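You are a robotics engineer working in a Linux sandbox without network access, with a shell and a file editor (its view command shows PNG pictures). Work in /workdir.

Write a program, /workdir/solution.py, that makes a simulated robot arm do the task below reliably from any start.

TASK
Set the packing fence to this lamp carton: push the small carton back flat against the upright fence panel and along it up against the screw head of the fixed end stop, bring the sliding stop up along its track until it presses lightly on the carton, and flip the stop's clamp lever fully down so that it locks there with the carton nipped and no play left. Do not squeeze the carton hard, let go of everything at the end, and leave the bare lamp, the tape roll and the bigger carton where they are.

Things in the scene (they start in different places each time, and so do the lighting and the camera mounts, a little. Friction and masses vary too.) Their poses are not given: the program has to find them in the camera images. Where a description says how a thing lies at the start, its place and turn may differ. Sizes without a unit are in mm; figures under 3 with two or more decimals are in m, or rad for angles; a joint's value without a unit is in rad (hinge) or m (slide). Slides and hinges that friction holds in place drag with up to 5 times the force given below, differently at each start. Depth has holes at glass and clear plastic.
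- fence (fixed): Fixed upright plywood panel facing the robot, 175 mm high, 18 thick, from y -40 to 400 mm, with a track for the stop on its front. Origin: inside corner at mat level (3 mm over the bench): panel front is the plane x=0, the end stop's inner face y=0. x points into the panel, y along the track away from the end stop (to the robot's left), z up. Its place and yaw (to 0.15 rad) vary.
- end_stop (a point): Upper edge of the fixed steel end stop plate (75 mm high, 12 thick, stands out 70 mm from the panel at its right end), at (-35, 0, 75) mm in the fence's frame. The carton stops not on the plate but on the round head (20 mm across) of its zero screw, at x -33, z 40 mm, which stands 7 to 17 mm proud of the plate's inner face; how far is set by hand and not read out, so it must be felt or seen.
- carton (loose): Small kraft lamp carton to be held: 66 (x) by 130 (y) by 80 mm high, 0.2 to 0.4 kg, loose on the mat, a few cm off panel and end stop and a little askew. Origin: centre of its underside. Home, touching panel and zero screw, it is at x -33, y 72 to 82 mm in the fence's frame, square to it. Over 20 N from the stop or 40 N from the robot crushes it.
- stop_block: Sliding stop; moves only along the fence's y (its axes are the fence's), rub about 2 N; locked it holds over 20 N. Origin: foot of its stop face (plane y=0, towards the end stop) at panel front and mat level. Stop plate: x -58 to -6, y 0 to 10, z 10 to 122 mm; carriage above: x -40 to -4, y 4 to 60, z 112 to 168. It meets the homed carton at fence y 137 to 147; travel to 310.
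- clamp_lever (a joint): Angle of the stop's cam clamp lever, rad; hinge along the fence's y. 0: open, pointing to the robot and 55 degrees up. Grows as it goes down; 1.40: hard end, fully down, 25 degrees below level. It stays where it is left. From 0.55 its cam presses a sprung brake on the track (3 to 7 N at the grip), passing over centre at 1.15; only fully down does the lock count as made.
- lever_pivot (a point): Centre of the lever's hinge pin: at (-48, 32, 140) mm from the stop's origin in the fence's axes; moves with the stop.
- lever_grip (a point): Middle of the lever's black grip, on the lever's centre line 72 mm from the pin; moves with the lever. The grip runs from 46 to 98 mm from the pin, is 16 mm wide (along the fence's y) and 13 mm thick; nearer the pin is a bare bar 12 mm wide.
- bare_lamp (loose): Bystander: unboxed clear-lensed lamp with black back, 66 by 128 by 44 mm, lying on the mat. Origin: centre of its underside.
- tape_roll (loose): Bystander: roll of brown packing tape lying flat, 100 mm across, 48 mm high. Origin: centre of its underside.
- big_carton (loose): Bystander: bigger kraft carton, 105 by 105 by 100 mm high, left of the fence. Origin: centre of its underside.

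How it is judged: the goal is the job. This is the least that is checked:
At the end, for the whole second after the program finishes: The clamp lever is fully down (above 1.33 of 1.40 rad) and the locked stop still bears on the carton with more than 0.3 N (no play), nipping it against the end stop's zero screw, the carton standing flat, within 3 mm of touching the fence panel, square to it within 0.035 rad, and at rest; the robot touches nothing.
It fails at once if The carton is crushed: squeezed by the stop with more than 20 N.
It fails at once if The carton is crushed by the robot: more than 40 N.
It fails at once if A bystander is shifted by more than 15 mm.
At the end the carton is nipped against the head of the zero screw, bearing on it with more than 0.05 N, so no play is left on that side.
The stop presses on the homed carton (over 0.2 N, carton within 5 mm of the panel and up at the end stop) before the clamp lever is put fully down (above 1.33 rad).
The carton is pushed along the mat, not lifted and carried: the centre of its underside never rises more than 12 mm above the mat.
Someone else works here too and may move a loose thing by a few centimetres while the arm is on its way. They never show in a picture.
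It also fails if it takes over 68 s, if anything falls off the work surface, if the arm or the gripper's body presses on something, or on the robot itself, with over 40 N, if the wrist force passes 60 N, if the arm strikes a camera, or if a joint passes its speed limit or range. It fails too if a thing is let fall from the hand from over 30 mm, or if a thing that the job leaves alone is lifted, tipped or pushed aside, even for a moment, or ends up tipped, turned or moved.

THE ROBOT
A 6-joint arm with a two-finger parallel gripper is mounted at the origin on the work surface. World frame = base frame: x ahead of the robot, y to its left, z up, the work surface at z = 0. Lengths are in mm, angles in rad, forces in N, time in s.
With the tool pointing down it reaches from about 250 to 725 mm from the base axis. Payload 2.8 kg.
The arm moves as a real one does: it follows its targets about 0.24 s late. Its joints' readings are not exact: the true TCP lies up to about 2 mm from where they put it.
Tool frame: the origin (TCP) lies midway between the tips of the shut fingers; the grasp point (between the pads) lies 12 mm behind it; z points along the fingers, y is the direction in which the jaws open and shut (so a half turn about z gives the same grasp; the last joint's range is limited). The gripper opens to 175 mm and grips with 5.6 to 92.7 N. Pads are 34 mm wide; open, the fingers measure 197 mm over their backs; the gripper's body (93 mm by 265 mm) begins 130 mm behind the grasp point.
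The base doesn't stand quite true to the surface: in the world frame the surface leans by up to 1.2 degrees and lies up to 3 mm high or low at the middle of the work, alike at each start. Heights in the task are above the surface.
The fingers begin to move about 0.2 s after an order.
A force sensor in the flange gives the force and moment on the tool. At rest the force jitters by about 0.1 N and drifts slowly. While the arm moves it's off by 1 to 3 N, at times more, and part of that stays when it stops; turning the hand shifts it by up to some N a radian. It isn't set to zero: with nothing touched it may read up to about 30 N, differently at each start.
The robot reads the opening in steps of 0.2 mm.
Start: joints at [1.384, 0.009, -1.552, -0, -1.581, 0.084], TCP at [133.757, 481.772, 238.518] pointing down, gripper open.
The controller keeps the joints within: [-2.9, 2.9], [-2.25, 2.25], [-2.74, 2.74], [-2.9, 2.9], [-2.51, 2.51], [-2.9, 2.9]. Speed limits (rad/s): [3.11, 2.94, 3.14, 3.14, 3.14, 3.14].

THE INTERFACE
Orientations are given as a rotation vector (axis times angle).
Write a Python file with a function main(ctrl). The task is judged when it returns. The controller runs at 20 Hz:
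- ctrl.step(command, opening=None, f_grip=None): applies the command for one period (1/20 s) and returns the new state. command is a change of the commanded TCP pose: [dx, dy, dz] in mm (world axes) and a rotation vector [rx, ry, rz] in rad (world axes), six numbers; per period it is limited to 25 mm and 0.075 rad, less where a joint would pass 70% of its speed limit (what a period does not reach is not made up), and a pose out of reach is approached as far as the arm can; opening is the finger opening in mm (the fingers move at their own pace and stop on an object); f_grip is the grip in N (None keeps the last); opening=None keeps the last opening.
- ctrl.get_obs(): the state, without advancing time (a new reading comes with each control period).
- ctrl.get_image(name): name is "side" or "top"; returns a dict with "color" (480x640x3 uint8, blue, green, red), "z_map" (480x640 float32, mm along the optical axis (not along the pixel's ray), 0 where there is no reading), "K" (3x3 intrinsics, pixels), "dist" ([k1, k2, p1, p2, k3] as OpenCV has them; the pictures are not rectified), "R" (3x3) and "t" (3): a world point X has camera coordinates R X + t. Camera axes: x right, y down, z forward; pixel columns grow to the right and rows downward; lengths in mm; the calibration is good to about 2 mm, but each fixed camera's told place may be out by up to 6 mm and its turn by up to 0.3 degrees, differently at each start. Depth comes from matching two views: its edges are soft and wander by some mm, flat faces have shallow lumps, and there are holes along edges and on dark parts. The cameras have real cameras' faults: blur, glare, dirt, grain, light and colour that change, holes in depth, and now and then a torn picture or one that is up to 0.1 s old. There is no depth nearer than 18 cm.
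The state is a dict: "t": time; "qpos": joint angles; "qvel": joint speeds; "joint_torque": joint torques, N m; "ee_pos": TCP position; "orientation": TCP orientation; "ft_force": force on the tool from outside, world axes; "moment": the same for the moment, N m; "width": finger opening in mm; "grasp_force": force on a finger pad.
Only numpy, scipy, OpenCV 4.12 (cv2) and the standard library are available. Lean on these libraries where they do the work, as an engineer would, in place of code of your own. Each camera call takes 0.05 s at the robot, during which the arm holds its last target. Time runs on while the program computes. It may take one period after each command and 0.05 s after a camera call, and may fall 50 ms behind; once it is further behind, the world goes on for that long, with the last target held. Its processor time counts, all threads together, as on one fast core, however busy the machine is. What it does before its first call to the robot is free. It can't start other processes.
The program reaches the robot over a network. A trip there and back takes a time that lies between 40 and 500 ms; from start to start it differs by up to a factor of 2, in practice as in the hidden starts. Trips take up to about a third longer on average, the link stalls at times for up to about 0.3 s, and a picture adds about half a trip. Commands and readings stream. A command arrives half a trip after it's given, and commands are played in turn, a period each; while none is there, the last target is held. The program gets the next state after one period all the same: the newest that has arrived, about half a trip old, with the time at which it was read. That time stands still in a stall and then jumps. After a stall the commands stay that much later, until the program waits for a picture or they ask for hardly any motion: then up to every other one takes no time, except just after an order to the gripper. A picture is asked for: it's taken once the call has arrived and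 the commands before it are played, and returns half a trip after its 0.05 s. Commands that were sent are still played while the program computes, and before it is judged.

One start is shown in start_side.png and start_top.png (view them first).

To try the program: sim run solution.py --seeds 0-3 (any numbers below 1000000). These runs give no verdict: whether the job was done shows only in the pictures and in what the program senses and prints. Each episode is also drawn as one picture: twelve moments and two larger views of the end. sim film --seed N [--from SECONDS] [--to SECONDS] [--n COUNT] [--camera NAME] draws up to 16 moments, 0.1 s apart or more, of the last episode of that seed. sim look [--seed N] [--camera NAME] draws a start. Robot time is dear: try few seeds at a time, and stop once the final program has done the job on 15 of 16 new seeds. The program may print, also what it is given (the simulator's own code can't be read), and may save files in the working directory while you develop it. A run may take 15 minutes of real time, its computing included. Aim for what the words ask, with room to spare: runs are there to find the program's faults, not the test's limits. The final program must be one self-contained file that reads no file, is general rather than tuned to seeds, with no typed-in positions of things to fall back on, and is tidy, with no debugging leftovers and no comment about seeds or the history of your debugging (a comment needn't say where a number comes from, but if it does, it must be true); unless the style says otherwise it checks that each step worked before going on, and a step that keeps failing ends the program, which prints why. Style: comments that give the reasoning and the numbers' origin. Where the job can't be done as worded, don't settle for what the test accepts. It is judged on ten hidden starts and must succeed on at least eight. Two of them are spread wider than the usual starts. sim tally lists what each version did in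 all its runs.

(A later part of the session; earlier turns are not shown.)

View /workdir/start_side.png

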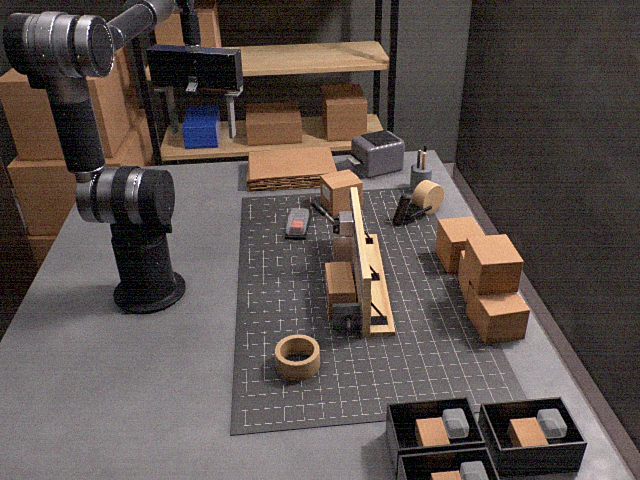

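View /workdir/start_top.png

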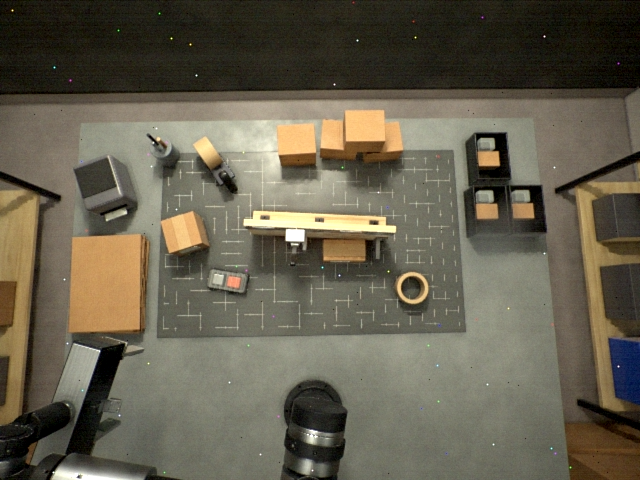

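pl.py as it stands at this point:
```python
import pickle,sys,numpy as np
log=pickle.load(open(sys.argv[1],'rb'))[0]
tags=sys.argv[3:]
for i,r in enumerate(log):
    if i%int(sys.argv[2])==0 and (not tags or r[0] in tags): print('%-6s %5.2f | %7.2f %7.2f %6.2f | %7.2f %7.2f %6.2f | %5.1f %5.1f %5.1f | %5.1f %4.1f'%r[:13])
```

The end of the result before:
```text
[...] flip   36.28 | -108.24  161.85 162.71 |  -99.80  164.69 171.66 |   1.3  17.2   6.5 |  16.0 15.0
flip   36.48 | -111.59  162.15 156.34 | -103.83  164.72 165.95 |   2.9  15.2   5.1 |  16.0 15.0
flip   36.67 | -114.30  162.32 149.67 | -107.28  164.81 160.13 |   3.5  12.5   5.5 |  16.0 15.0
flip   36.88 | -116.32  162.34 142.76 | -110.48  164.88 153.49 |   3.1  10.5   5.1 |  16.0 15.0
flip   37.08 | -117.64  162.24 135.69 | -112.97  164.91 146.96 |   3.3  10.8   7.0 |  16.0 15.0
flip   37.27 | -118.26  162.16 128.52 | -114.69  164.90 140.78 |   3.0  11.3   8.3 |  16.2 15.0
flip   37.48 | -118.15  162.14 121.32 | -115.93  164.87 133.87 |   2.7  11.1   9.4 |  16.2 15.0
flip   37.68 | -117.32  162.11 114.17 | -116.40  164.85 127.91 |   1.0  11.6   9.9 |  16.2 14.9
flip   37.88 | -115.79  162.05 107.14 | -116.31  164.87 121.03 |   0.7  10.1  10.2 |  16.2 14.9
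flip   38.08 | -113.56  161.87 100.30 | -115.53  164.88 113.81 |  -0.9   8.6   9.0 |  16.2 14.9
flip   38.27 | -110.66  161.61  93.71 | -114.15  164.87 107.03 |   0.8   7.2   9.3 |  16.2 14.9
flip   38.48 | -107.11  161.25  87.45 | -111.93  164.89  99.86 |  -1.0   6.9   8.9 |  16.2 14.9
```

```bash
cd /workdir; python3 - <<'E'
import pickle
log=pickle.load(open('data/e2.pkl','rb'))[0]
for r in log:
    if 42.1<r[1]<44.4: print('%5.2f x %.2f y %.2f| %5.1f %5.1f %5.1f | g %.2f'%(r[1],r[5],r[6],*r[8:11],r[12]))
print([round(r[12],2) for r in log if r[0]=='fast'][-25:])
E
```

```text
42.12 x -89.90 y 67.41|   0.1   0.1   0.3 | g 0.00
42.17 x -89.77 y 67.41|  -0.2   0.4   0.3 | g 0.00
42.22 x -89.63 y 67.41|  -0.2   0.6   0.1 | g 0.00
42.27 x -89.47 y 67.39|  -0.4   0.5   0.3 | g 0.00
42.32 x -89.32 y 67.39|   0.0   0.4   0.3 | g 0.01
42.37 x -89.20 y 67.39|  -0.4   0.5   0.3 | g 0.11
42.42 x -89.08 y 67.39|  -1.0   0.7   0.2 | g 0.34
42.47 x -88.98 y 67.40|  -1.5   0.6   0.6 | g 0.69
42.52 x -88.89 y 67.39|  -1.7   0.9   0.9 | g 0.87
42.56 x -88.77 y 67.41|  -2.0   1.5   0.8 | g 0.80
42.62 x -88.59 y 67.47|  -2.0   1.9   0.7 | g 0.84
42.67 x -88.43 y 67.48|  -1.7   1.9   0.7 | g 0.79
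42.72 x -88.30 y 67.51|  -1.7   1.8   0.7 | g 0.79
42.77 x -88.15 y 67.51|  -2.1   1.4   0.2 | g 0.80
42.82 x -88.01 y 67.51|  -2.1   1.5   0.4 | g 0.82
42.86 x -87.88 y 67.50|  -2.3   1.3   0.3 | g 0.79
42.92 x -87.74 y 67.51|  -2.3   1.7   0.3 | g 0.82
42.97 x -87.59 y 67.50|  -1.8   1.3  -0.0 | g 0.78
43.02 x -87.44 y 67.50|  -2.3   1.8   0.6 | g 0.81
43.07 x -87.30 y 67.51|  -2.1   1.3   0.3 | g 0.77
43.11 x -87.18 y 67.52|  -2.6   2.0   0.2 | g 0.82
43.17 x -86.87 y 67.48|  -2.1   2.3   0.3 | g 0.73
43.22 x -86.69 y 67.47|  -2.0   2.2   0.1 | g 0.72
43.27 x -86.56 y 67.49|  -1.8   2.2   0.1 | g 0.74
43.32 x -86.41 y 67.49|  -2.1   2.1  -0.2 | g 0.72
43.37 x -86.23 y 67.48|  -1.5   1.9   0.1 | g 0.70
43.42 x -86.06 y 67.49|  -1.4   1.8  -0.4 | g 0.67
43.47 x -85.92 y 67.49|  -1.4   2.0  -0.4 | g 0.68
43.51 x -85.78 y 67.49|  -1.2   2.1  -0.1 | g 0.65
43.57 x -85.60 y 67.43|  -1.3   1.5  -0.7 | g 0.64
43.62 x -85.45 y 67.37|  -1.2   1.7  -0.5 | g 0.63
43.67 x -85.29 y 67.36|  -1.1   1.6  -0.9 | g 0.63
43.71 x -85.18 y 67.36|  -1.1   1.4  -0.7 | g 0.64
43.77 x -85.01 y 67.38|  -1.0   1.3  -0.8 | g 0.62
43.82 x -84.85 y 67.37|  -0.7   1.4  -0.7 | g 0.62
43.87 x -84.72 y 67.38|  -0.9   1.3  -0.5 | g 0.63
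43.92 x -84.57 y 67.40|  -1.1   1.3  -0.2 | g 0.75
43.97 x -84.46 y 67.42|  -1.8   1.9   0.2 | g 0.87
44.02 x -84.33 y 67.45|  -1.9   2.1   0.4 | g 0.94
44.07 x -84.19 y 67.48|  -2.0   2.2   0.2 | g 1.03
44.12 x -84.07 y 67.48|  -2.7   2.5   0.9 | g 1.31
44.17 x -83.96 y 67.53|  -3.4   3.2   1.6 | g 1.80
44.21 x -83.89 y 67.55|  -5.0   3.6   2.5 | g 2.54
44.27 x -83.81 y 67.56|  -7.8   3.7   4.3 | g 3.76
44.32 x -83.76 y 67.57|  -9.7   3.8   5.9 | g 4.86
44.37 x -83.69 y 67.58| -11.9   4.2   7.8 | g 6.02
[0.46, 0.47, 0.49, 0.49, 0.52, 0.56, 0.6, 0.58, 0.54, 0.52, 0.5, 0.49, 0.48, 0.46, 0.4, 0.39, 0.05, 0.0, 0.0, 0.0, 0.0, 0.0, 0.0, 0.0, 0.0]
```

```bash
cd /workdir; cat > solution.py <<'E'
"""Set the packing fence to a lamp carton.

The top camera finds fence, stop and carton, but its mount may be out by more than a
centimetre at the bench, so touch corrects it as the job goes on:

1. Push the carton back against the panel; the contact fixes the fence's x.
2. Touch the lever from the side, which fixes the fence's y, and push the stop back if the
   fingers need more room beside the carton.
3. Push the carton along to the zero screw, then press it flat again: friction would wedge a
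   skewed carton between stop and screw rather than let the stop square it.
4. Pinch the lever, slide the stop up until it presses lightly, and swing the lever down with
   that pressure kept on, so that the lock holds the nip.

Lengths are in mm, forces in N, angles in rad, and positions in the fence's frame unless a
comment says otherwise. Sizes of the things and the gripper are from the task sheet.
"""

import cv2
import numpy as np
from scipy import ndimage, stats
from scipy.spatial.transform import Rotation

DT = 0.05
X, Y, Z = np.eye(3)

# The things.
MAT_HEIGHT = 3.0
PANEL_LENGTH, PANEL_MIDDLE = 440.0, 180.0
CARTON_DEPTH, CARTON_LENGTH, CARTON_HEIGHT = 66.0, 130.0, 80.0
HOME_END = (137.0, 147.0)       # y of the homed carton's left end, by the screw's setting
STOP_TRAVEL = 310.0
PIVOT = np.array([-48.0, 32.0, 140.0])
GRIP_RADIUS, GRIP_WIDTH = 72.0, 16.0
LEVER_RISE = np.radians(55)     # of the open lever above level
LEVER_DOWN = 1.40

# The robot and its cameras.
WORK_X, WORK_Y = (250.0, 725.0), 400.0      # the bench within reach, in the world frame
WORK_MIDDLE = 500.0
CAMERA_ERROR = 17.0     # 6 mount + 7 (0.3 degrees at 1.3 m) + 2 calibration + 2 arm
FINGER_HALF_WIDTH = 17.0
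FINGER_TIP = 6.0        # thickness at the tip, estimated from where the finger meets the carton
BODY_HALF_WIDTH = 46.5

# Pushing is done with the jaws across the fence, so that the body's narrow side faces the
# lever, and with the hand leaning back, so that the tip leads and the body clears the panel.
PUSH_TILT = np.radians(15)
PUSH_HEIGHT = 35.0      # under half the carton's height, so it slides rather than tips
TRAVEL_HEIGHT = 245.0   # the open lever's tip, at 225, is the highest thing on the way
# Half open at the weakest grip, the front finger yields at a measured 16 N. That limits the
# force on the carton towards the panel, where the arm itself is stiff (measured: 10 N/mm).
SPRING_OPENING, SPRING_GRIP = 40.0, 5.6
# The pinch must turn the cam (up to 7 N) by friction, yet let the lever swivel in the pads.
PINCH_GRIP = 13.0
# The nip has to beat the carton's drag on the mat (up to about 3 N) to load the screw, and
# stay well under the crushing 20 N when joint friction adds a measured 5 N during the swing.
NIP = 6.5


class StepFailed(Exception):
    """A step's check did not pass; the message says why."""


def check(condition, why):
    if not condition:
        raise StepFailed(why)


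class Frame:
    """A rigid frame, given by its rotation and origin in the world."""

    def __init__(self, rotation, origin):
        self.rotation = rotation
        self.axes = rotation.as_matrix()
        self.origin = np.asarray(origin, float)

    def to_world(self, points):
        return np.asarray(points) @ self.axes.T + self.origin

    def from_world(self, points):
        return (np.asarray(points) - self.origin) @ self.axes

    def child(self, offset, yaw=0.0):
        return Frame(self.rotation * Rotation.from_euler("z", yaw), self.to_world(offset))


# ---------------------------------------------------------------------------------- seeing

def between(values, low, high):
    return (values > low) & (values < high)


def take_cloud(ctrl, camera):
    """World point of each pixel, NaN at holes. The median of three drops a torn picture."""
    shots = [ctrl.get_image(camera) for _ in range(3)]
    depth = np.median([shot["z_map"] for shot in shots], axis=0)
    depth[depth == 0] = np.nan
    shot = shots[0]
    rows, cols = depth.shape
    pixels = np.dstack(np.meshgrid(np.arange(cols), np.arange(rows))).astype(np.float32)
    rays = cv2.undistortPoints(pixels.reshape(-1, 1, 2), shot["K"], shot["dist"])
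    local = np.dstack([rays.reshape(rows, cols, 2) * depth[..., None], depth])
    return (local - shot["t"]) @ shot["R"]


def fit_mat(cloud):
    """The mat's plane as (slope in x, slope in y, height at the middle of the work)."""
    points = cloud.reshape(-1, 3)
    points = points[between(points[:, 0], *WORK_X) & (abs(points[:, 1]) < WORK_Y)
                    & (abs(points[:, 2]) < 25)]
    check(len(points) > 2000, "the mat is not in view")
    terms = np.c_[points[:, 0] - WORK_MIDDLE, points[:, 1], np.ones(len(points))]
    keep = np.ones(len(points), bool)
    for _ in range(5):      # sheds the feet of things standing on the mat
        plane = np.linalg.lstsq(terms[keep], points[keep, 2], rcond=None)[0]
        misfit = points[:, 2] - terms @ plane
        keep = abs(misfit) < 2.2 * misfit[keep].std()
    return plane


def mat_frame(slope_x, slope_y, height):
    return Frame(Rotation.from_rotvec([slope_y, -slope_x, 0]), [WORK_MIDDLE, 0, height])


def blobs(mask, min_pixels):
    """Masks of the connected regions, the largest first."""
    labels, _ = ndimage.label(mask)
    sizes = np.bincount(labels.ravel())[1:]
    return [labels == i + 1 for i in np.argsort(-sizes) if sizes[i] >= min_pixels]


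def slice_edges(along, across, percentile, width):
    """Points (along, across) on an outline: one percentile of each slice, ends left out."""
    index = np.floor(along / width)
    return np.array([(along[index == i].mean(), np.percentile(across[index == i], percentile))
                     for i in np.unique(index)[1:-1]])


def find_fence(cloud, mat):
    """The fence's origin and yaw on the mat, from the panel's top in the top camera."""
    points = mat.from_world(cloud)
    tall = between(points[..., 2], 150, 195)        # about the panel's 175 mm
    for blob in blobs(ndimage.binary_closing(tall), 400):
        panel = points[blob & tall]
        if (abs(np.ptp(panel[:, 1]) - PANEL_LENGTH) < 50 and np.ptp(panel[:, 0]) < 200
                and between(mat.to_world(panel.mean(axis=0))[0], *WORK_X)):
            break
    else:
        raise StepFailed("no fence panel in the top picture")
    # The far side of the top is free of the carriage. Its 85th percentile lies about 14 mm
    # behind the front of the 18 mm panel.
    top = panel[panel[:, 2] > 163]
    edge = slice_edges(top[:, 1], top[:, 0], 85, 10)
    slope, x_edge = stats.theilslopes(edge[:, 1], edge[:, 0], method="joint")[:2]
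    yaw = -np.arctan(slope)
    line = Frame(Rotation.from_euler("z", yaw), [x_edge, 0, 0])
    middle = np.percentile(line.from_world(panel)[:, 1], [1, 99]).mean()
    return line.to_world([-14, middle - PANEL_MIDDLE, 0]), yaw


def find_stop(points):
    """The stop's y, from the top of its carriage, whose middle is level with the pivot."""
    x, y, z = points.reshape(-1, 3).T
    carriage = y[between(x, -36, -14) & between(z, 150, 185) & between(y, 100, 390)]
    check(len(carriage) > 60, "no sliding stop in the top picture")
    return np.median(carriage) - PIVOT[1]


def carton_top(points):
    """(x, y) of the points on the carton's top face."""
    x, y, z = np.moveaxis(points, -1, 0)
    level = (abs(z - CARTON_HEIGHT) < 12) & between(x, -220, -6) & between(y, 0, STOP_TRAVEL)
    # Opening removes the thin bands where upright faces pass through the carton's height.
    found = blobs(ndimage.binary_opening(ndimage.binary_closing(level), np.ones((7, 7))), 250)
    check(found, "no carton in front of the fence")
    return points[found[0] & level][:, :2]


def near_faces(top):
    """x of the carton's front face and y of its right end: the edges the side camera sees."""
    front = slice_edges(top[:, 1], top[:, 0], 0, 10)[:, 1]
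    right = slice_edges(top[:, 0], top[:, 1], 0, 8)[:, 1]
    return np.array([np.median(front), np.median(right)])


class Scene:
    """Surveys the bench, then follows the carton with the side camera, which the arm leaves
    a clear view."""

    def __init__(self, ctrl):
        self.ctrl = ctrl
        top, side = take_cloud(ctrl, "top"), take_cloud(ctrl, "side")
        top_plane, side_plane = fit_mat(top), fit_mat(side)
        pose = find_fence(top, mat_frame(*top_plane))
        # Each camera's points are levelled on the mat as that camera sees it. For the arm the
        # nominal height (good to 3 mm) is better than either camera's (6 mm and more).
        self.fence = mat_frame(*(top_plane + side_plane)[:2] / 2, MAT_HEIGHT).child(*pose)
        self.side_frame = mat_frame(*side_plane).child(*pose)
        points = mat_frame(*top_plane).child(*pose).from_world(top)
        self.stop = find_stop(points)
        centre = carton_top(points).mean(axis=0)
        self.side_offset = centre - near_faces(carton_top(self.side_frame.from_world(side)))

    def carton(self):
        """(x, y) of the carton's centre now."""
        points = self.side_frame.from_world(take_cloud(self.ctrl, "side"))
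        return near_faces(carton_top(points)) + self.side_offset


# ---------------------------------------------------------------------------------- moving

class Arm:
    """Keeps the commanded pose and gives moves and readings in the fence's frame."""

    def __init__(self, ctrl, frame):
        self.ctrl, self.frame = ctrl, frame
        self.state = ctrl.get_obs()
        self.force_zero = np.array(self.state["ft_force"])
        self.adopt_reading()

    def adopt_reading(self):
        self.world_target = np.array(self.state["ee_pos"])
        self.turn = Rotation.from_rotvec(self.state["orientation"])

    @property
    def target(self):
        return self.frame.from_world(self.world_target)

    @property
    def position(self):
        return self.frame.from_world(self.state["ee_pos"])

    @property
    def force(self):
        return (self.state["ft_force"] - self.force_zero) @ self.frame.axes

    @property
    def touch(self):
        """Force on a finger, free of the wrist sensor's drift. With nothing gripped the pad
        reading was measured to be half of it."""
        return 2 * self.state["grasp_force"]

    def hand(self, yaw, tilt=0.0):
        """Fingers down and leaning towards the panel by tilt; yaw 0 has the jaws along y."""
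        return self.frame.rotation * Rotation.from_euler("xzy", [np.pi, yaw, -tilt])

    def step(self, target=None, turn=None, **jaws):
        goal = self.world_target if target is None else self.frame.to_world(target)
        turn = self.turn if turn is None else turn
        change = np.r_[goal - self.world_target, (turn * self.turn.inv()).as_rotvec()]
        self.state = self.ctrl.step(change, **jaws)
        self.world_target, self.turn = goal, turn

    def wait(self, seconds, until=lambda: False, **jaws):
        """Hold still; returns whether the condition came true in time."""
        for _ in range(round(seconds / DT)):
            self.step(**jaws)
            if until():
                return True
        return False

    def move(self, goal, turn=None, speed=240.0, **jaws):
        """Straight, eased move. Easing peaks at 1.5 times the mean speed, which at 240 mm/s
        and 0.9 rad/s stays under the limits per period, so no command is cut short."""
        start, start_turn = self.target, self.turn
        way = np.asarray(goal, float) - start
        swing = np.zeros(3) if turn is None else (turn * start_turn.inv()).as_rotvec()
        seconds = max(np.linalg.norm(way) / speed, np.linalg.norm(swing) / 0.9, 0.25)
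        for share in np.linspace(0, 1, int(seconds / DT) + 2)[1:]:
            share = share * share * (3 - 2 * share)
            self.step(start + share * way, Rotation.from_rotvec(share * swing) * start_turn,
                      **jaws)

    def arrive(self):
        """Wait for the arm to catch up in free air, and zero the force sensor there."""
        def there():
            return np.linalg.norm(self.position - self.target) < 1.5

        if not self.wait(1.5, there):
            # Near the base a joint's speed can clip commands, which are then not made up.
            check(self.touch < 1, "the fingers met something on the way")
            goal, turn = self.target, self.turn
            self.adopt_reading()
            self.move(goal, turn, speed=80)
            check(self.wait(1.5, there), "the arm did not reach its target")
        readings = []
        for _ in range(4):
            self.step()
            readings.append(self.state["ft_force"])
        self.force_zero = np.mean(readings, axis=0)

    def feel(self, direction, speed, reach, lead, until):
        """Advance until the condition holds; returns False after going reach without it.

        The target never leads the last reading by more than lead, which bounds the contact
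        force however late the readings come."""
        start = self.position
        for _ in range(round((2 * reach / speed + 2) / DT)):
            if until():
                return True
            if (self.position - start) @ direction > reach:
                break
            room = lead - (self.target - self.position) @ direction
            self.step(self.target + direction * np.clip(room, 0, speed * DT))
        return False

    def shift_frame(self, offset):
        self.frame = self.frame.child(offset)


# --------------------------------------------------------------------------------- the job

def lever_tcp(angle, y):
    """TCP for holding the lever's grip at this angle, 14 mm up the pads."""
    rise = LEVER_RISE - angle
    return np.array([PIVOT[0] - GRIP_RADIUS * np.cos(rise), y,
                     PIVOT[2] + GRIP_RADIUS * np.sin(rise) - 14])


def finger_reach(opening):
    """How far the front finger's back lies ahead of the TCP in the pushing pose."""
    return opening / 2 * np.cos(PUSH_TILT) + FINGER_TIP


def retried(action, tries, recover=lambda: None):
    for left in range(tries - 1, -1, -1):
        try:
            return action()
        except StepFailed as failure:
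            if not left:
                raise
            print(f"trying again: {failure}")
            recover()


class Job:
    def __init__(self, ctrl):
        self.scene = retried(lambda: Scene(ctrl), 3)
        self.arm = Arm(ctrl, self.scene.fence)
        self.stop = self.scene.stop     # y of the stop's face
        self.seated_x = None            # the side camera's x for a carton flat on the panel
        self.carton_end = None          # y of the homed carton's left end

    def run(self):
        retried(self.home_carton, 3, self.withdraw)
        retried(self.pinch_lever, 2, self.withdraw)
        push = self.bring_stop_up()
        self.lock_lever(push)
        self.withdraw()
        self.check_carton_flat()
        check(self.arm.touch < 0.2, "the fingers still touch something")

    def withdraw(self):
        """Let go of the lever if it is held, and rise clear of everything."""
        arm = self.arm
        if arm.touch > PINCH_GRIP and abs(arm.state["width"] - GRIP_WIDTH) < 4:
            arm.wait(1.5, lambda: arm.state["width"] > 36, opening=40)
        else:
            arm.move(arm.position - 12 * X)     # rising in contact would drag the carton up
        arm.move([*arm.target[:2], TRAVEL_HEIGHT])

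    def look(self):
        return retried(self.scene.carton, 3)

    def check_carton_flat(self):
        off = self.seated_x - self.look()[0]
        check(abs(off) < 7, f"the carton is seen {off:.0f} mm off the panel")

    def home_carton(self):
        arm = self.arm
        self.go_before_carton()
        arm.shift_frame(self.press_to_panel(speed=18, doubt=CAMERA_ERROR) * X)
        # Rise before looking, to the height from which the lever is touched.
        arm.move([-82, arm.target[1], 170], opening=0, f_grip=40)
        self.seated_x, centre = self.look()
        left_end = centre + CARTON_LENGTH / 2
        self.push_to_screw(self.make_room(left_end))
        self.reseat()
        arm.move([*arm.target[:2], TRAVEL_HEIGHT])
        arm.move([*lever_tcp(0, self.stop + PIVOT[1])[:2], TRAVEL_HEIGHT], arm.hand(0),
                 opening=50, f_grip=PINCH_GRIP)
        self.check_carton_flat()

    def go_before_carton(self):
        """Bring the fingers down before the middle of the carton's front face. The carton may
        be moved while the arm is on its way, so it is looked for again on the way down."""
        arm = self.arm

        def spot(centre, height):
            # 8 mm beyond the camera's error allows for a skewed front face.
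            front = centre[0] - CARTON_DEPTH / 2
            return [front - finger_reach(SPRING_OPENING) - CAMERA_ERROR - 8, centre[1], height]

        centre = self.look()
        arm.move(spot(centre, TRAVEL_HEIGHT), arm.hand(np.pi / 2, PUSH_TILT),
                 opening=SPRING_OPENING, f_grip=SPRING_GRIP)
        for _ in range(3):
            arm.move(spot(centre, CARTON_HEIGHT + 25))
            arm.arrive()
            before, centre = centre, self.look()
            if np.linalg.norm(centre - before) < 8:
                break
        arm.move(spot(centre, PUSH_HEIGHT), speed=120)
        arm.arrive()

    def press_to_panel(self, speed, doubt):
        """Push the carton until the front finger yields; returns the x felt for the panel."""
        arm = self.arm
        seated = -CARTON_DEPTH - finger_reach(SPRING_OPENING)
        # 8 N is over twice the carton's drag; the lead is half of the finger's 20 mm of yield.
        met = arm.feel(X, speed, seated + doubt - arm.position[0], 10, lambda: arm.touch > 8)
        check(met, "the carton did not come up against the panel")
        arm.wait(0.4)
        panel = arm.position[0] + finger_reach(arm.state["width"]) + CARTON_DEPTH
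        arm.move([seated + panel - 10, *arm.target[1:]], speed=60)
        arm.wait(1.0, lambda: arm.touch < 0.2)
        check(abs(panel) < doubt, f"the carton stuck {-panel:.0f} mm short of the panel")
        return panel

    def make_room(self, left_end):
        """Touch the lever, push the stop back as far as the hand needs, and return the y at
        which the shut fingers can go down beside the carton."""
        arm = self.arm
        finger_to_stop = FINGER_HALF_WIDTH + GRIP_WIDTH / 2 - PIVOT[1]
        expected = self.stop - finger_to_stop
        arm.move([arm.target[0], expected - CAMERA_ERROR - 5, arm.target[2]])
        arm.arrive()
        met = arm.feel(Y, 25, 2 * CAMERA_ERROR + 10, 10, lambda: arm.touch > 0.6)
        check(met, "the lever is not where it was seen")
        arm.shift_frame((arm.position[1] - expected) * Y)

        # The fingers keep 13 mm from the carton, and the body 7 mm from the lever.
        lane = left_end + 13 + FINGER_HALF_WIDTH
        lane_to_stop = BODY_HALF_WIDTH + 7 + GRIP_WIDTH / 2 - PIVOT[1]
        check(lane + lane_to_stop < STOP_TRAVEL - 5, "no room between carton and stop")
        goal = max(lane + lane_to_stop - finger_to_stop, arm.target[1])
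        arm.move([arm.target[0], goal, arm.target[2]], speed=60)
        arm.wait(1.0, lambda: arm.position[1] > goal - 1.5)
        self.stop = arm.position[1] + finger_to_stop
        check(self.stop > lane + lane_to_stop - 5, "the stop did not slide back")
        return lane

    def push_to_screw(self, lane):
        """Push on the carton's left end, just outboard of its middle so that the leading end
        keeps to the panel."""
        arm = self.arm
        arm.move([arm.target[0], lane, arm.target[2]], speed=120)
        x, z = -CARTON_DEPTH / 2 - 3, PUSH_HEIGHT + 10
        arm.move([x, lane, z], speed=140)
        arm.arrive()
        slow_from = HOME_END[1] + FINGER_HALF_WIDTH + 6
        if lane > slow_from:
            arm.move([x, slow_from, z], speed=30)
        # Sideways the arm gives about 5 N/mm (measured), so 3 mm of lead is about 15 N.
        met = arm.feel(-Y, 6, arm.position[1] - slow_from + 24, 3, lambda: arm.touch > 7)
        self.carton_end = arm.position[1] - FINGER_HALF_WIDTH
        arm.move([x, arm.position[1] + 8, z], speed=40)
        check(met, "the carton did not come up against the zero screw")
        check(between(self.carton_end, HOME_END[0] - 8, HOME_END[1] + 8),
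              f"the carton stuck with its end at y = {self.carton_end:.0f}")

    def reseat(self):
        """Go round the carton's corner and press it flat once more."""
        arm = self.arm
        x = -CARTON_DEPTH - finger_reach(SPRING_OPENING) - 10
        arm.move([x, *arm.target[1:]], speed=140)
        arm.move([x, self.carton_end - CARTON_LENGTH / 2, PUSH_HEIGHT], speed=140,
                 opening=SPRING_OPENING, f_grip=SPRING_GRIP)
        arm.arrive()
        self.press_to_panel(speed=10, doubt=2.5)

    def pinch_lever(self):
        arm = self.arm
        hold = lever_tcp(0, self.stop + PIVOT[1])
        arm.move([*hold[:2], arm.target[2]], opening=50)
        arm.move(hold, speed=120)
        arm.arrive()
        arm.wait(1.5, lambda: arm.state["width"] < GRIP_WIDTH + 1, opening=0, f_grip=PINCH_GRIP)
        arm.wait(0.15)
        check(abs(arm.state["width"] - GRIP_WIDTH) < 3, "the lever is not between the pads")

    def keep_push(self, push):
        """The next target y for pressing with this force. With the arm's 3 to 5 N/mm and
        0.4 s of delay, 0.35 mm/s per N is about the highest gain that does not ring."""
        return self.arm.target[1] + np.clip(0.35 * (self.arm.force[1] - push), -3, 3) * DT

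    def bring_stop_up(self):
        """Slide the stop onto the carton; returns the force reading that gives the nip."""
        arm = self.arm
        x, _, z = arm.target
        contact = self.carton_end + PIVOT[1]
        arm.move([x, contact + 7, z], speed=65)
        check(arm.wait(1.5, lambda: arm.position[1] < contact + 12), "the stop does not slide")
        # The track's drag and the sensor's offset are read together while creeping up, so the
        # nip is simply the rise above this level.
        drag = []
        while arm.position[1] > contact + 3.5 and arm.force[1] < 16 or len(drag) < 5:
            arm.step(arm.target - 4 * DT * Y)
            drag.append(arm.force[1])
        push = np.median(drag[-10:]) + NIP

        steady = 0
        for _ in range(round(8 / DT)):
            arm.step([x, self.keep_push(push), z])
            steady = steady + 1 if arm.force[1] > push - 1.5 else 0
            if steady == 6:
                break
        check(steady == 6, "the stop did not come to bear on the carton")
        miss = arm.position[1] - contact
        check(abs(miss) < 3.5, f"the stop bears {miss:.1f} mm from the carton's end")
        return push

    def lock_lever(self, push):
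        """Swing the lever down until its hard end is felt. The pads slip a little on the way,
        so the arc may have to run past the nominal end."""
        arm = self.arm

        def resistance(angle):
            rise = LEVER_RISE - angle
            return arm.force @ [np.sin(rise), 0, np.cos(rise)]

        def reached():
            x, _, z = arm.position - lever_tcp(LEVER_RISE, 0) - GRIP_RADIUS * X
            return LEVER_RISE - np.arctan2(z, -x)

        angle, cam = 0.0, []
        while angle < LEVER_DOWN + 0.4:
            angle += (0.5 if angle < LEVER_DOWN - 0.1 else 0.25) * DT
            arm.step(lever_tcp(angle, self.keep_push(push)))
            now = reached()
            if between(now, 0.8, 1.25):
                cam.append(resistance(now))
            # Past centre the cam gets lighter, so a force well above its peak is the hard end.
            elif now > 1.25 and cam and resistance(now) > np.percentile(cam, 90) + 5:
                arm.wait(0.2)
                return
        raise StepFailed("the lever's hard end was not felt")


def main(ctrl):
    job = None
    try:
        job = Job(ctrl)
        job.run()
        print("done: the carton is home and nipped, and the stop is locked")
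    except StepFailed as failure:
        print(f"giving up: {failure}")
        if job is not None:
            job.withdraw()
E
cat > dev.py <<'E'
import sys,pickle,os,inspect; sys.path.insert(0,'/workdir')
import numpy as np, solution as S
log=[]; imgs=[]; tag=['']
class C:
    def __init__(s,c): s.c=c
    def step(s,*a,**k): return s.c.step(*a,**k)
    def get_obs(s): return s.c.get_obs()
    def get_image(s,n):
        i=s.c.get_image(n); imgs.append((n,i)); return i
st=S.Arm.step
def step(s,*a,**k):
    st(s,*a,**k); log.append((tag[-1][:6],s.state['t'],*s.target,*s.position,*s.force,s.state['width'],s.state['grasp_force'],*s.state['qpos']))
S.Arm.step=step
def wrap(n):
    f=getattr(S.Job,n)
    def g(s,*a,**k):
        tag.append(n); i=len(log)
        try: r=f(s,*a,**k)
        finally: tag.pop()
        L=np.array([x[1:] for x in log[i:]]) if len(log)>i else None
        e=''
        if n=='make_room': e='stop %.1f shift %s'%(s.stop,s.scene.fence.from_world(s.arm.frame.origin).round(1))
        if n=='push_to_screw':
            m=(L[:,11]>.15)&(L[:,6]<60); e='first %.1f seen %.1f end %.1f'%(L[m][0,5]-17,a[0]-30,s.carton_end)
        if n=='bring_stop_up': e='miss %.2f maxFy %.1f'%(s.arm.position[1]-s.carton_end-32,L[:,8].max())
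        if n=='lock_lever':
            ang=.96-np.arctan2(L[:,6]-126,-48-L[:,4]); res=L[:,7]*np.sin(.96-ang)+L[:,9]*np.cos(.96-ang)
            e='Fy<.8 %.1f..%.1f all %.1f..%.1f res '%(L[ang<.8,8].min(),L[ang<.8,8].max(),L[:,8].min(),L[:,8].max())+' '.join('%.0f'%res[np.argmin(abs(ang-q))] for q in np.arange(.3,ang.max(),.1))+' hard@%.2f'%ang[len(ang)-5]
        print('%5.1f %s %s %s'%(s.arm.state['t'],n,'' if r is None else np.round(r,1),e), '' if L is None else '|F| %.0f'%np.linalg.norm(L[:,7:10],axis=1).max())
        return r
    setattr(S.Job,n,g)
for n in 'look go_before_carton press_to_panel make_room push_to_screw pinch_lever bring_stop_up lock_lever withdraw'.split(): wrap(n)
ini=S.Job.__init__
def init(s,c):
    ini(s,c); F=s.scene.fence; print('fence',F.origin.round(),'yaw %.3f stop %.1f'%(F.rotation.as_rotvec()[2],s.stop))
S.Job.__init__=init
def main(ctrl):
    try: S.main(C(ctrl))
    finally:
        k='data/r_%d.pkl'%abs(imgs[0][1]['t'][0]*1000); print(k, 'q3min %.2f'%min(r[15] for r in log))
        pickle.dump((log,imgs),open(k,'wb'))
E
sim run dev.py --seeds 0,2,3
```

```text
seed 0: ran (41.08 s, 0.2 s of it while the program computed)
  peaks (forces smoothed over 0.04 s; joint_speed as a share of its limit): {'wrist_N': 29.56, 'joint_speed': 0.5}
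  printed:
    fence [ 521. -167.    4.] yaw -0.135 stop 208.7
      0.9 look [-50.2 107.6]  
      5.2 look [-54.4 107.2]  
      6.8 go_before_carton   |F| 3
     10.3 press_to_panel -5.0  |F| 27
     10.9 look [-35.3 104.8]  
     14.3 make_room 199.8 stop 227.9 shift [-5.  -0.8 -0. ] |F| 4
     19.9 push_to_screw  first 167.6 seen 169.8 end 143.4 |F| 13
     24.3 press_to_panel -0.4  |F| 27
     26.9 look [-30.4  69.7]  
     29.7 pinch_lever   |F| 9
     34.7 bring_stop_up 9.3 miss 0.19 maxFy 8.5 |F| 24
     38.1 lock_lever  Fy<.8 7.2..14.3 all 3.0..14.3 res 6 5 7 7 8 8 9 8 9 7 7 26 hard@1.38 |F| 30
     39.2 withdraw   |F| 30
     39.2 look [-31.5  70.6]  
    done: the carton is home and nipped, and the stop is locked
    data/r_10094.pkl q3min -2.45
seed 2: ran (43.9 s, 0.17 s of it while the program computed)
  peaks (forces smoothed over 0.04 s; joint_speed as a share of its limit): {'wrist_N': 27.29, 'joint_speed': 0.49}
  printed:
    fence [ 522. -123.    4.] yaw -0.121 stop 219.0
      1.2 look [-62.4  96.4]  
      5.6 look [-62.1  98.6]  
      7.5 go_before_carton   |F| 5
     11.5 press_to_panel -8.8  |F| 25
     12.1 look [-34.5  99.6]  
     15.6 make_room 194.6 stop 226.9 shift [-8.8 -2.3 -0. ] |F| 3
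     21.9 push_to_screw  first 159.4 seen 164.6 end 140.4 |F| 14
     26.1 press_to_panel -0.2  |F| 27
     28.7 look [-30.6  65.6]  
     31.8 pinch_lever   |F| 3
     36.6 bring_stop_up 9.1 miss 0.09 maxFy 8.5 |F| 22
     40.6 lock_lever  Fy<.8 6.2..15.3 all 2.4..15.3 res 5 4 5 6 7 7 9 9 9 8 7 6 hard@1.44 |F| 27
     41.8 withdraw   |F| 28
     41.8 look [-32.6  66.6]  
    done: the carton is home and nipped, and the stop is locked
    data/r_22420.pkl q3min -2.49
seed 3: ran (45.57 s, 0.24 s of it while the program computed)
  peaks (forces smoothed over 0.04 s; joint_speed as a share of its limit): {'wrist_N': 27.04, 'joint_speed': 0.54}
  printed:
    fence [ 627. -259.    8.] yaw 0.031 stop 246.3
      1.0 look [-60.2 113.9]  
      5.9 look [-61.6 114.7]  
      7.7 go_before_carton   |F| 3
     11.7 press_to_panel -1.7  |F| 26
     12.3 look [-33.5 117.3]  
     16.3 make_room 212.3 stop 254.3 shift [-1.7  7.5  0. ] |F| 4
     23.6 push_to_screw  first 174.9 seen 182.3 end 136.2 |F| 13
     27.6 press_to_panel -0.2  |F| 23
     30.3 look [-32.8  64.6]  
     33.0 pinch_lever   |F| 5
     38.7 bring_stop_up 8.7 miss -0.59 maxFy 7.7 |F| 21
     42.6 lock_lever  Fy<.8 7.2..10.0 all 7.2..14.9 res 6 5 6 6 7 8 9 9 8 8 6 6 21 hard@1.48 |F| 29
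     43.7 withdraw   |F| 27
     43.7 look [-32.4  66.5]  
    done: the carton is home and nipped, and the stop is locked
    data/r_2006.pkl q3min -2.15
seed 0 drawn, picture: /workdir/pics/film_10_0.png
seed 2 drawn, picture: /workdir/pics/film_10_2.png
seed 3 drawn, picture: /workdir/pics/film_10_3.png
3 run
```

View /workdir/pics/film_10_0.png

```bash
cd /workdir; python3 pl.py data/r_10094.pkl 2 press_ lock_l withdr | tail -120;  python3 pl.py data/r_22420.pkl 1 lock_l | tail -12
```

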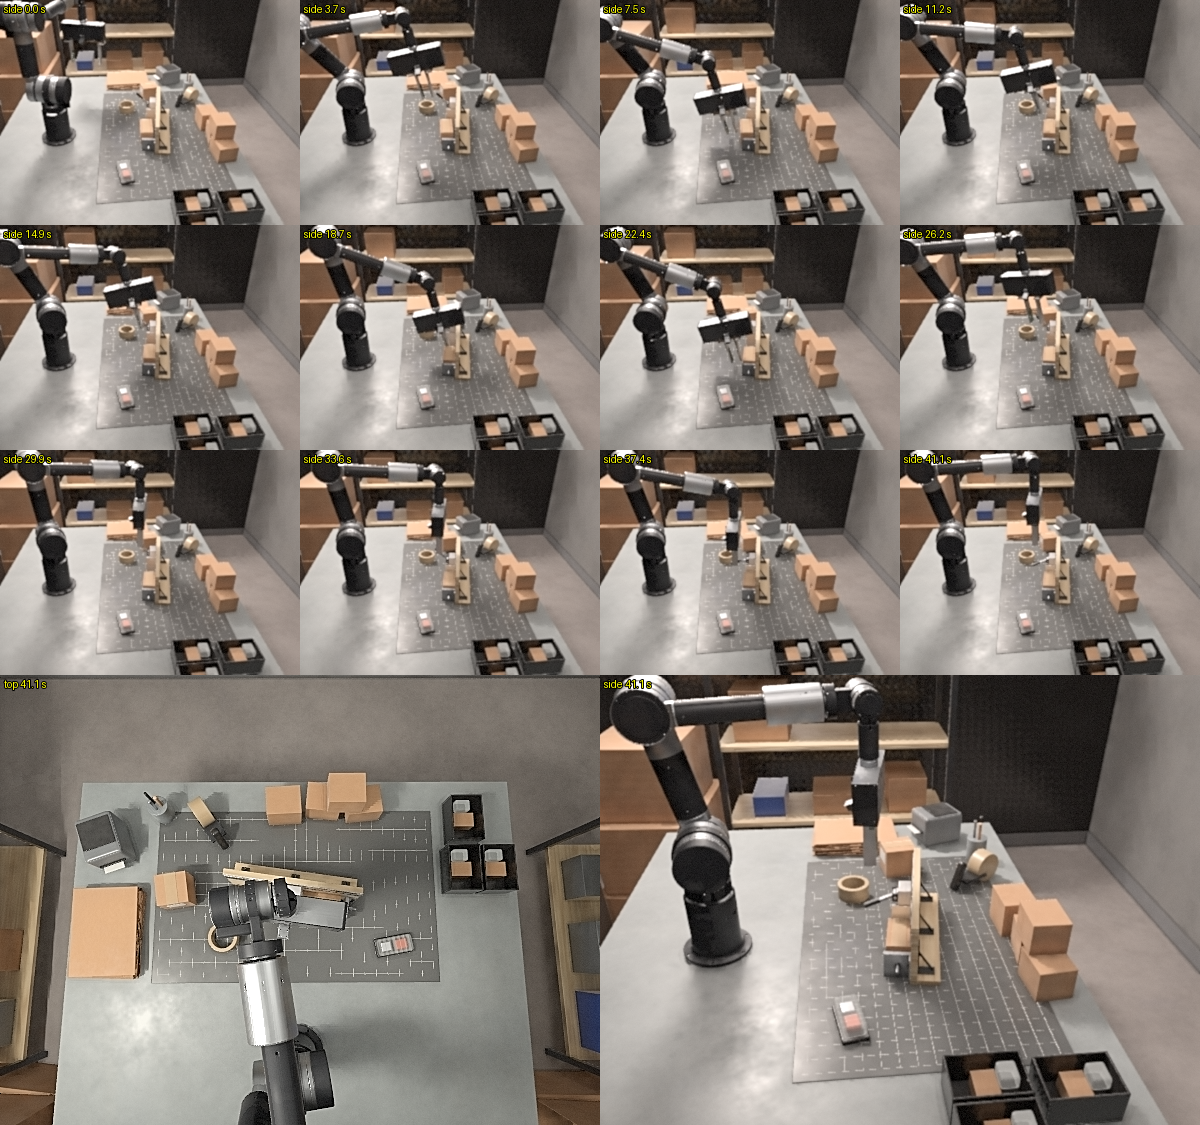

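```text
press_  6.88 | -136.81  107.23  35.00 | -137.47  107.23  35.52 |  -0.2   0.2  -0.1 |  40.0  0.0
press_  6.98 | -135.01  107.23  35.00 | -137.55  107.22  35.38 |  -0.4   0.1   0.1 |  40.0  0.0
press_  7.08 | -133.21  107.23  35.00 | -137.62  107.22  34.81 |   0.2   0.0   0.2 |  40.0  0.0
press_  7.18 | -131.41  107.23  35.00 | -137.84  106.92  33.46 |  -0.4   0.2  -0.2 |  40.0  0.0
press_  7.28 | -129.61  107.23  35.00 | -136.00  106.87  33.73 |   0.5  -0.2  -0.3 |  40.0  0.0
press_  7.38 | -127.81  107.23  35.00 | -133.57  106.92  34.44 |   0.4  -0.5  -0.1 |  40.0  0.0
press_  7.48 | -126.01  107.23  35.00 | -131.48  106.89  34.81 |   0.5  -0.1  -0.4 |  40.0  0.0
press_  7.58 | -124.21  107.23  35.00 | -129.53  106.84  35.00 |   0.7   0.1  -0.6 |  40.0  0.0
press_  7.67 | -122.41  107.23  35.00 | -127.80  106.80  35.11 |  -0.3   0.0  -0.4 |  40.0  0.0
press_  7.78 | -120.61  107.23  35.00 | -125.76  106.73  35.20 |   0.3   0.6  -0.9 |  40.0  0.0
press_  7.88 | -118.81  107.23  35.00 | -123.87  106.66  35.29 |   0.1  -0.3   0.3 |  40.0  0.0
press_  7.98 | -117.01  107.23  35.00 | -122.12  106.89  35.26 |  -0.3  -0.6  -0.2 |  40.0  0.0
press_  8.08 | -115.21  107.23  35.00 | -120.35  107.03  35.24 |   0.3   0.3  -0.2 |  40.0  0.0
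press_  8.18 | -113.41  107.23  35.00 | -118.56  107.13  35.24 |   0.0  -0.3  -0.2 |  40.0  0.0
press_  8.28 | -111.61  107.23  35.00 | -116.90  107.15  35.17 |  -1.8  -0.2   0.5 |  40.0  1.0
press_  8.38 | -109.81  107.23  35.00 | -115.45  107.20  35.05 |  -2.9  -0.0   1.9 |  40.0  1.1
press_  8.48 | -108.01  107.23  35.00 | -113.43  107.25  35.11 |  -1.6  -0.2   1.0 |  40.0  0.9
press_  8.58 | -106.21  107.23  35.00 | -111.58  107.25  35.11 |  -1.9   0.3   0.2 |  40.0  0.9
press_  8.68 | -104.41  107.23  35.00 | -109.72  107.25  35.14 |  -2.0  -0.2  -0.1 |  40.0  0.9
press_  8.78 | -102.61  107.23  35.00 | -107.88  107.24  35.15 |  -1.1   0.3   0.3 |  40.0  0.9
press_  8.88 | -100.81  107.23  35.00 | -106.06  107.26  35.17 |  -1.9   0.3  -0.2 |  40.0  0.8
press_  8.98 |  -99.01  107.23  35.00 | -104.24  107.24  35.17 |  -2.0  -0.6   0.6 |  40.0  0.8
press_  9.08 |  -97.21  107.23  35.00 | -102.43  107.24  35.19 |  -2.5  -0.6   0.2 |  40.0  0.8
press_  9.18 |  -95.41  107.23  35.00 | -100.62  107.25  35.19 |  -1.8  -0.1   0.6 |  40.0  0.8
press_  9.28 |  -93.61  107.23  35.00 |  -98.81  107.24  35.21 |  -1.7  -0.1   0.8 |  40.0  0.9
press_  9.38 |  -91.81  107.23  35.00 |  -97.01  107.24  35.22 |  -1.5   0.3   0.4 |  40.0  1.3
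press_  9.45 |  -90.91  107.23  35.00 |  -96.42  107.35  35.04 | -15.4   1.1  11.9 |  40.0  7.5
press_  9.58 |  -90.91  107.23  35.00 |  -94.37  107.34  35.48 | -16.7   1.5  18.4 |  35.8  8.3
press_  9.68 |  -90.91  107.23  35.00 |  -93.33  107.27  35.60 | -16.7   1.5  19.9 |  33.7  8.4
press_  9.78 |  -90.91  107.23  35.00 |  -92.79  107.22  35.58 | -17.0   1.1  19.7 |  32.5  8.5
press_  9.88 |  -92.05  107.23  35.00 |  -92.52  107.24  35.66 | -16.9   1.2  20.1 |  31.9  8.5
press_  9.98 |  -98.61  107.23  35.00 |  -92.28  107.23  35.71 | -16.9   0.8  20.1 |  31.5  8.5
press_ 10.08 | -105.18  107.23  35.00 |  -92.29  107.23  35.74 | -16.0   1.0  17.0 |  31.5  8.1
press_ 10.18 | -106.32  107.23  35.00 |  -94.21  107.18  35.40 | -13.1   5.2   8.7 |  35.4  6.9
press_ 10.28 | -106.32  107.23  35.00 |  -97.35  106.90  35.48 |   0.3  -0.7  -0.6 |  39.4  0.0
press_ 21.79 | -100.82   78.36  35.00 | -101.18   78.87  35.50 |   0.2   0.5   0.2 |  40.0  0.0
press_ 21.89 |  -99.82   78.36  35.00 | -101.17   78.68  35.47 |  -0.0  -0.0   0.2 |  40.0  0.0
press_ 21.98 |  -98.82   78.36  35.00 | -101.08   78.56  35.49 |  -0.2   0.1   0.9 |  40.0  0.0
press_ 22.09 |  -97.82   78.36  35.00 | -101.28   78.40  34.74 |  -0.0  -0.2   1.0 |  40.0  0.0
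press_ 22.15 |  -96.82   78.36  35.00 | -101.55   78.33  34.00 |  -0.4  -0.2  -0.1 |  40.0  0.0
press_ 22.15 |  -95.82   78.36  35.00 | -101.55   78.33  34.00 |  -0.4  -0.2  -0.1 |  40.0  0.0
press_ 22.39 |  -94.82   78.36  35.00 |  -98.59   78.34  34.62 |  -0.2  -0.1   0.5 |  40.0  0.0
press_ 22.49 |  -93.82   78.36  35.00 |  -97.97   78.36  34.82 |  -0.3  -0.2   0.4 |  40.0  0.0
press_ 22.59 |  -92.82   78.36  35.00 |  -97.32   78.37  35.01 |  -0.4  -0.5   0.9 |  40.0  0.0
press_ 22.69 |  -91.82   78.36  35.00 |  -96.40   78.39  35.17 |  -0.3  -0.7   0.4 |  40.0  0.0
press_ 22.79 |  -90.82   78.36  35.00 |  -95.48   78.39  35.18 |   0.0  -0.2   0.2 |  40.0  0.0
press_ 22.89 |  -89.82   78.36  35.00 |  -94.50   78.38  35.18 |   0.0   0.4   0.8 |  40.0  0.0
press_ 22.99 |  -88.82   78.36  35.00 |  -93.54   78.39  35.17 |  -0.5  -0.7   0.8 |  40.0  0.0
press_ 23.09 |  -87.82   78.36  35.00 |  -92.54   78.38  35.17 |  -0.2  -1.1   0.8 |  40.0  0.0
press_ 23.19 |  -86.82   78.36  35.00 |  -91.94   78.37  35.03 |  -7.6  -0.3   6.0 |  40.0  3.4
press_ 23.29 |  -86.32   78.36  35.00 |  -91.42   78.37  35.00 | -16.4   0.8  15.8 |  39.4  7.9
press_ 23.39 |  -86.32   78.36  35.00 |  -90.53   78.35  35.22 | -16.7   0.8  16.9 |  37.6  8.0
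press_ 23.49 |  -86.32   78.36  35.00 |  -89.63   78.34  35.43 | -16.9   1.7  19.6 |  35.6  8.3
press_ 23.59 |  -86.32   78.36  35.00 |  -88.74   78.32  35.62 | -16.6   0.9  21.6 |  33.7  8.6
press_ 23.69 |  -87.46   78.36  35.00 |  -88.42   78.26  35.42 | -17.2   0.1  20.9 |  33.1  8.4
press_ 23.79 |  -94.03   78.36  35.00 |  -88.12   78.26  35.48 | -17.3   0.6  20.7 |  32.5  8.5
press_ 23.89 | -100.59   78.36  35.00 |  -88.06   78.25  35.51 | -17.2   0.6  20.4 |  32.3  8.5
press_ 23.99 | -101.73   78.36  35.00 |  -89.10   78.26  35.37 | -13.9   0.7  11.6 |  34.5  7.2
press_ 24.06 | -101.73   78.36  35.00 |  -91.20   78.24  35.05 |  -1.9   1.8  -0.2 |  38.4  1.0
press_ 24.06 | -101.73   78.36  35.00 |  -91.20   78.24  35.05 |  -1.9   1.8  -0.2 |  38.4  1.0
press_ 24.06 | -101.73   78.36  35.00 |  -91.20   78.24  35.05 |  -1.9   1.8  -0.2 |  38.4  1.0
lock_l 34.74 |  -90.76  173.37 183.93 |  -90.87  175.58 184.43 |  -9.6   8.9  16.2 |  16.0 13.0
lock_l 34.84 |  -93.60  173.36 181.72 |  -90.87  175.56 184.43 |  -9.5   8.9  15.8 |  16.0 13.0
lock_l 34.94 |  -96.33  173.35 179.37 |  -91.17  175.52 184.14 |  -6.8   9.7  13.1 |  16.0 13.0
lock_l 35.04 |  -98.94  173.38 176.89 |  -92.25  175.49 182.80 |  -5.4  11.5  11.3 |  16.0 13.0
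lock_l 35.14 | -101.42  173.46 174.28 |  -93.71  175.43 180.95 |  -2.7  12.4   8.9 |  16.0 13.0
lock_l 35.24 | -103.76  173.59 171.55 |  -95.35  175.41 178.84 |  -1.0  14.0   8.1 |  16.0 13.0
lock_l 35.34 | -105.97  173.77 168.70 |  -97.17  175.45 176.46 |   1.7  13.7   6.2 |  16.0 13.0
lock_l 35.44 | -108.03  173.90 165.75 |  -99.10  175.54 173.91 |   3.0  11.6   3.4 |  16.0 13.0
lock_l 35.54 | -109.94  173.97 162.70 | -101.07  175.61 171.18 |   5.1   9.7   2.9 |  16.0 13.0
lock_l 35.64 | -111.70  173.97 159.56 | -103.01  175.69 168.36 |   7.4   9.0   1.8 |  16.0 13.0
lock_l 35.74 | -113.30  173.95 156.34 | -104.86  175.78 165.50 |   7.1   7.3   1.2 |  16.0 13.0
lock_l 35.84 | -114.73  173.88 153.04 | -106.62  175.78 162.54 |   7.6   7.8   1.7 |  16.0 13.0
lock_l 35.94 | -116.00  173.82 149.67 | -108.21  175.81 159.55 |   8.4   7.5   2.5 |  16.0 13.0
lock_l 36.04 | -117.10  173.76 146.24 | -109.74  175.83 156.43 |   8.8   7.8   3.3 |  16.0 13.0
lock_l 36.14 | -118.02  173.71 142.76 | -111.13  175.85 153.27 |   7.9   8.3   3.8 |  16.0 13.0
lock_l 36.23 | -118.77  173.68 139.24 | -112.24  175.85 150.36 |   8.1   8.5   3.9 |  16.0 13.0
lock_l 36.34 | -119.35  173.65 135.69 | -113.45  175.85 146.80 |   7.5   8.0   5.6 |  16.0 13.0
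lock_l 36.44 | -119.74  173.62 132.11 | -114.37  175.86 143.46 |   7.0   9.2   6.6 |  16.0 13.0
lock_l 36.54 | -119.96  173.62 128.51 | -115.14  175.87 140.05 |   7.9   9.2   7.4 |  16.0 13.0
lock_l 36.64 | -119.99  173.63 124.92 | -115.78  175.87 136.62 |   6.8   9.5   7.1 |  16.0 13.0
lock_l 36.74 | -119.85  173.66 121.32 | -116.19  175.89 133.41 |   6.2   9.9   7.5 |  16.0 13.0
lock_l 36.84 | -119.52  173.68 117.73 | -116.42  175.91 130.39 |   6.1   9.6   8.8 |  16.0 13.0
lock_l 36.94 | -119.02  173.70 114.17 | -116.51  175.91 127.50 |   5.1  10.1   8.9 |  16.0 13.0
lock_l 37.04 | -118.34  173.72 110.63 | -116.47  175.95 124.13 |   5.1   8.3   8.4 |  16.0 13.0
lock_l 37.14 | -117.49  173.69 107.14 | -116.27  176.00 120.52 |   4.8   7.0   9.7 |  16.0 13.0
lock_l 37.24 | -116.46  173.60 103.69 | -115.88  176.02 116.97 |   4.2   6.2   9.3 |  16.0 13.0
lock_l 37.34 | -115.26  173.50 100.30 | -115.36  176.04 113.42 |   5.1   6.3   9.6 |  16.0 13.0
lock_l 37.44 | -114.59  173.38  98.62 | -114.64  176.07 109.91 |   4.7   5.0   8.8 |  16.0 13.0
lock_l 37.54 | -113.89  173.21  96.97 | -113.81  176.08 106.46 |   4.9   3.5   8.5 |  16.0 13.0
lock_l 37.64 | -113.14  173.01  95.33 | -112.97  176.09 103.51 |   4.5   3.0   8.8 |  16.0 13.0
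lock_l 37.74 | -112.35  172.79  93.71 | -112.22  176.04 101.22 |   4.2   3.9   9.4 |  16.0 13.0
lock_l 37.84 | -111.53  172.62  92.11 | -111.49  175.99  99.31 |   3.8   6.0   8.6 |  16.0 13.0
lock_l 37.94 | -110.66  172.51  90.53 | -110.91  175.90  97.71 |   0.9   8.7  20.8 |  16.0 13.0
lock_l 38.03 | -110.66  172.51  90.53 | -110.68  175.80  96.72 |  -2.8  11.3  27.1 |  16.0 12.9
lock_l 38.14 | -110.66  172.51  90.53 | -110.26  175.70  95.20 |  -4.0  12.2  26.6 |  16.0 12.9
withdr 38.23 | -110.66  172.51  90.53 | -109.91  175.71  94.06 |  -3.3  11.7  26.9 |  16.0 12.9
withdr 38.34 | -110.66  172.51  90.53 | -109.71  175.71  93.39 |  -3.5  12.4  26.7 |  16.0 12.9
withdr 38.44 | -110.66  172.51  90.53 | -109.60  175.67  93.11 |   0.4  10.1  12.4 |  16.4  4.1
withdr 38.54 | -110.66  172.51  90.53 | -110.95  174.47  91.05 |  -0.2   0.3  -0.8 |  32.7  0.0
withdr 38.63 | -110.66  172.51  93.13 | -111.26  173.49  90.37 |  -0.7   0.6  -0.9 |  39.0  0.0
withdr 38.74 | -110.66  172.51 111.41 | -111.10  172.98  90.38 |  -0.1   0.7  -0.3 |  39.8  0.0
withdr 38.84 | -110.66  172.51 141.51 | -111.04  172.75  90.40 |  -0.1   0.3  -0.4 |  40.0  0.0
withdr 38.94 | -110.66  172.51 176.66 | -112.73  172.15  94.41 |   0.4   1.0  -3.8 |  40.0  0.0
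withdr 39.03 | -110.66  172.51 210.13 | -112.49  172.02 109.43 |   0.4   0.0  -3.4 |  40.0  0.0
withdr 39.13 | -110.66  172.51 235.16 | -111.03  172.17 134.99 |  -0.9   0.3  -2.6 |  40.0  0.0
withdr 39.24 | -110.66  172.51 245.00 | -109.61  172.28 168.27 |  -2.0   1.1  -0.9 |  40.0  0.0
lock_l 40.01 | -109.75  169.29  88.98 | -112.43  172.55  99.09 |   0.7   4.6   7.7 |  16.2 13.0
lock_l 40.05 | -109.28  169.21  88.21 | -112.13  172.54  98.36 |   0.1   4.9   7.4 |  16.2 13.0
lock_l 40.11 | -108.81  169.13  87.45 | -111.71  172.49  97.32 |   0.5   6.5   6.9 |  16.2 13.0
lock_l 40.16 | -108.32  169.09  86.69 | -111.34  172.45  96.47 |   0.6   6.1   7.4 |  16.2 13.0
lock_l 40.21 | -107.82  169.03  85.94 | -110.95  172.41  95.64 |  -0.0   7.3   6.9 |  16.2 13.0
lock_l 40.25 | -107.32  169.00  85.19 | -110.63  172.38  94.95 |   0.3   8.5   7.3 |  16.2 13.0
lock_l 40.30 | -106.80  168.99  84.45 | -110.23  172.34  94.13 |  -0.3   9.9   7.1 |  16.2 13.0
lock_l 40.36 | -106.28  169.00  83.72 | -109.95  172.25  93.40 |  -3.4  11.9  21.5 |  16.2 12.9
lock_l 40.38 | -106.28  169.00  83.72 | -109.84  172.21  93.13 |  -3.4  12.6  23.3 |  16.2 12.9
lock_l 40.46 | -106.28  169.00  83.72 | -109.53  172.20  92.11 |  -4.8  13.0  22.0 |  16.2 12.9
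lock_l 40.51 | -106.28  169.00  83.72 | -109.27  172.20  91.32 |  -5.5  12.3  21.8 |  16.2 12.9
lock_l 40.56 | -106.28  169.00  83.72 | -108.95  172.17  90.46 |  -5.3  12.8  21.7 |  16.0 12.9
```

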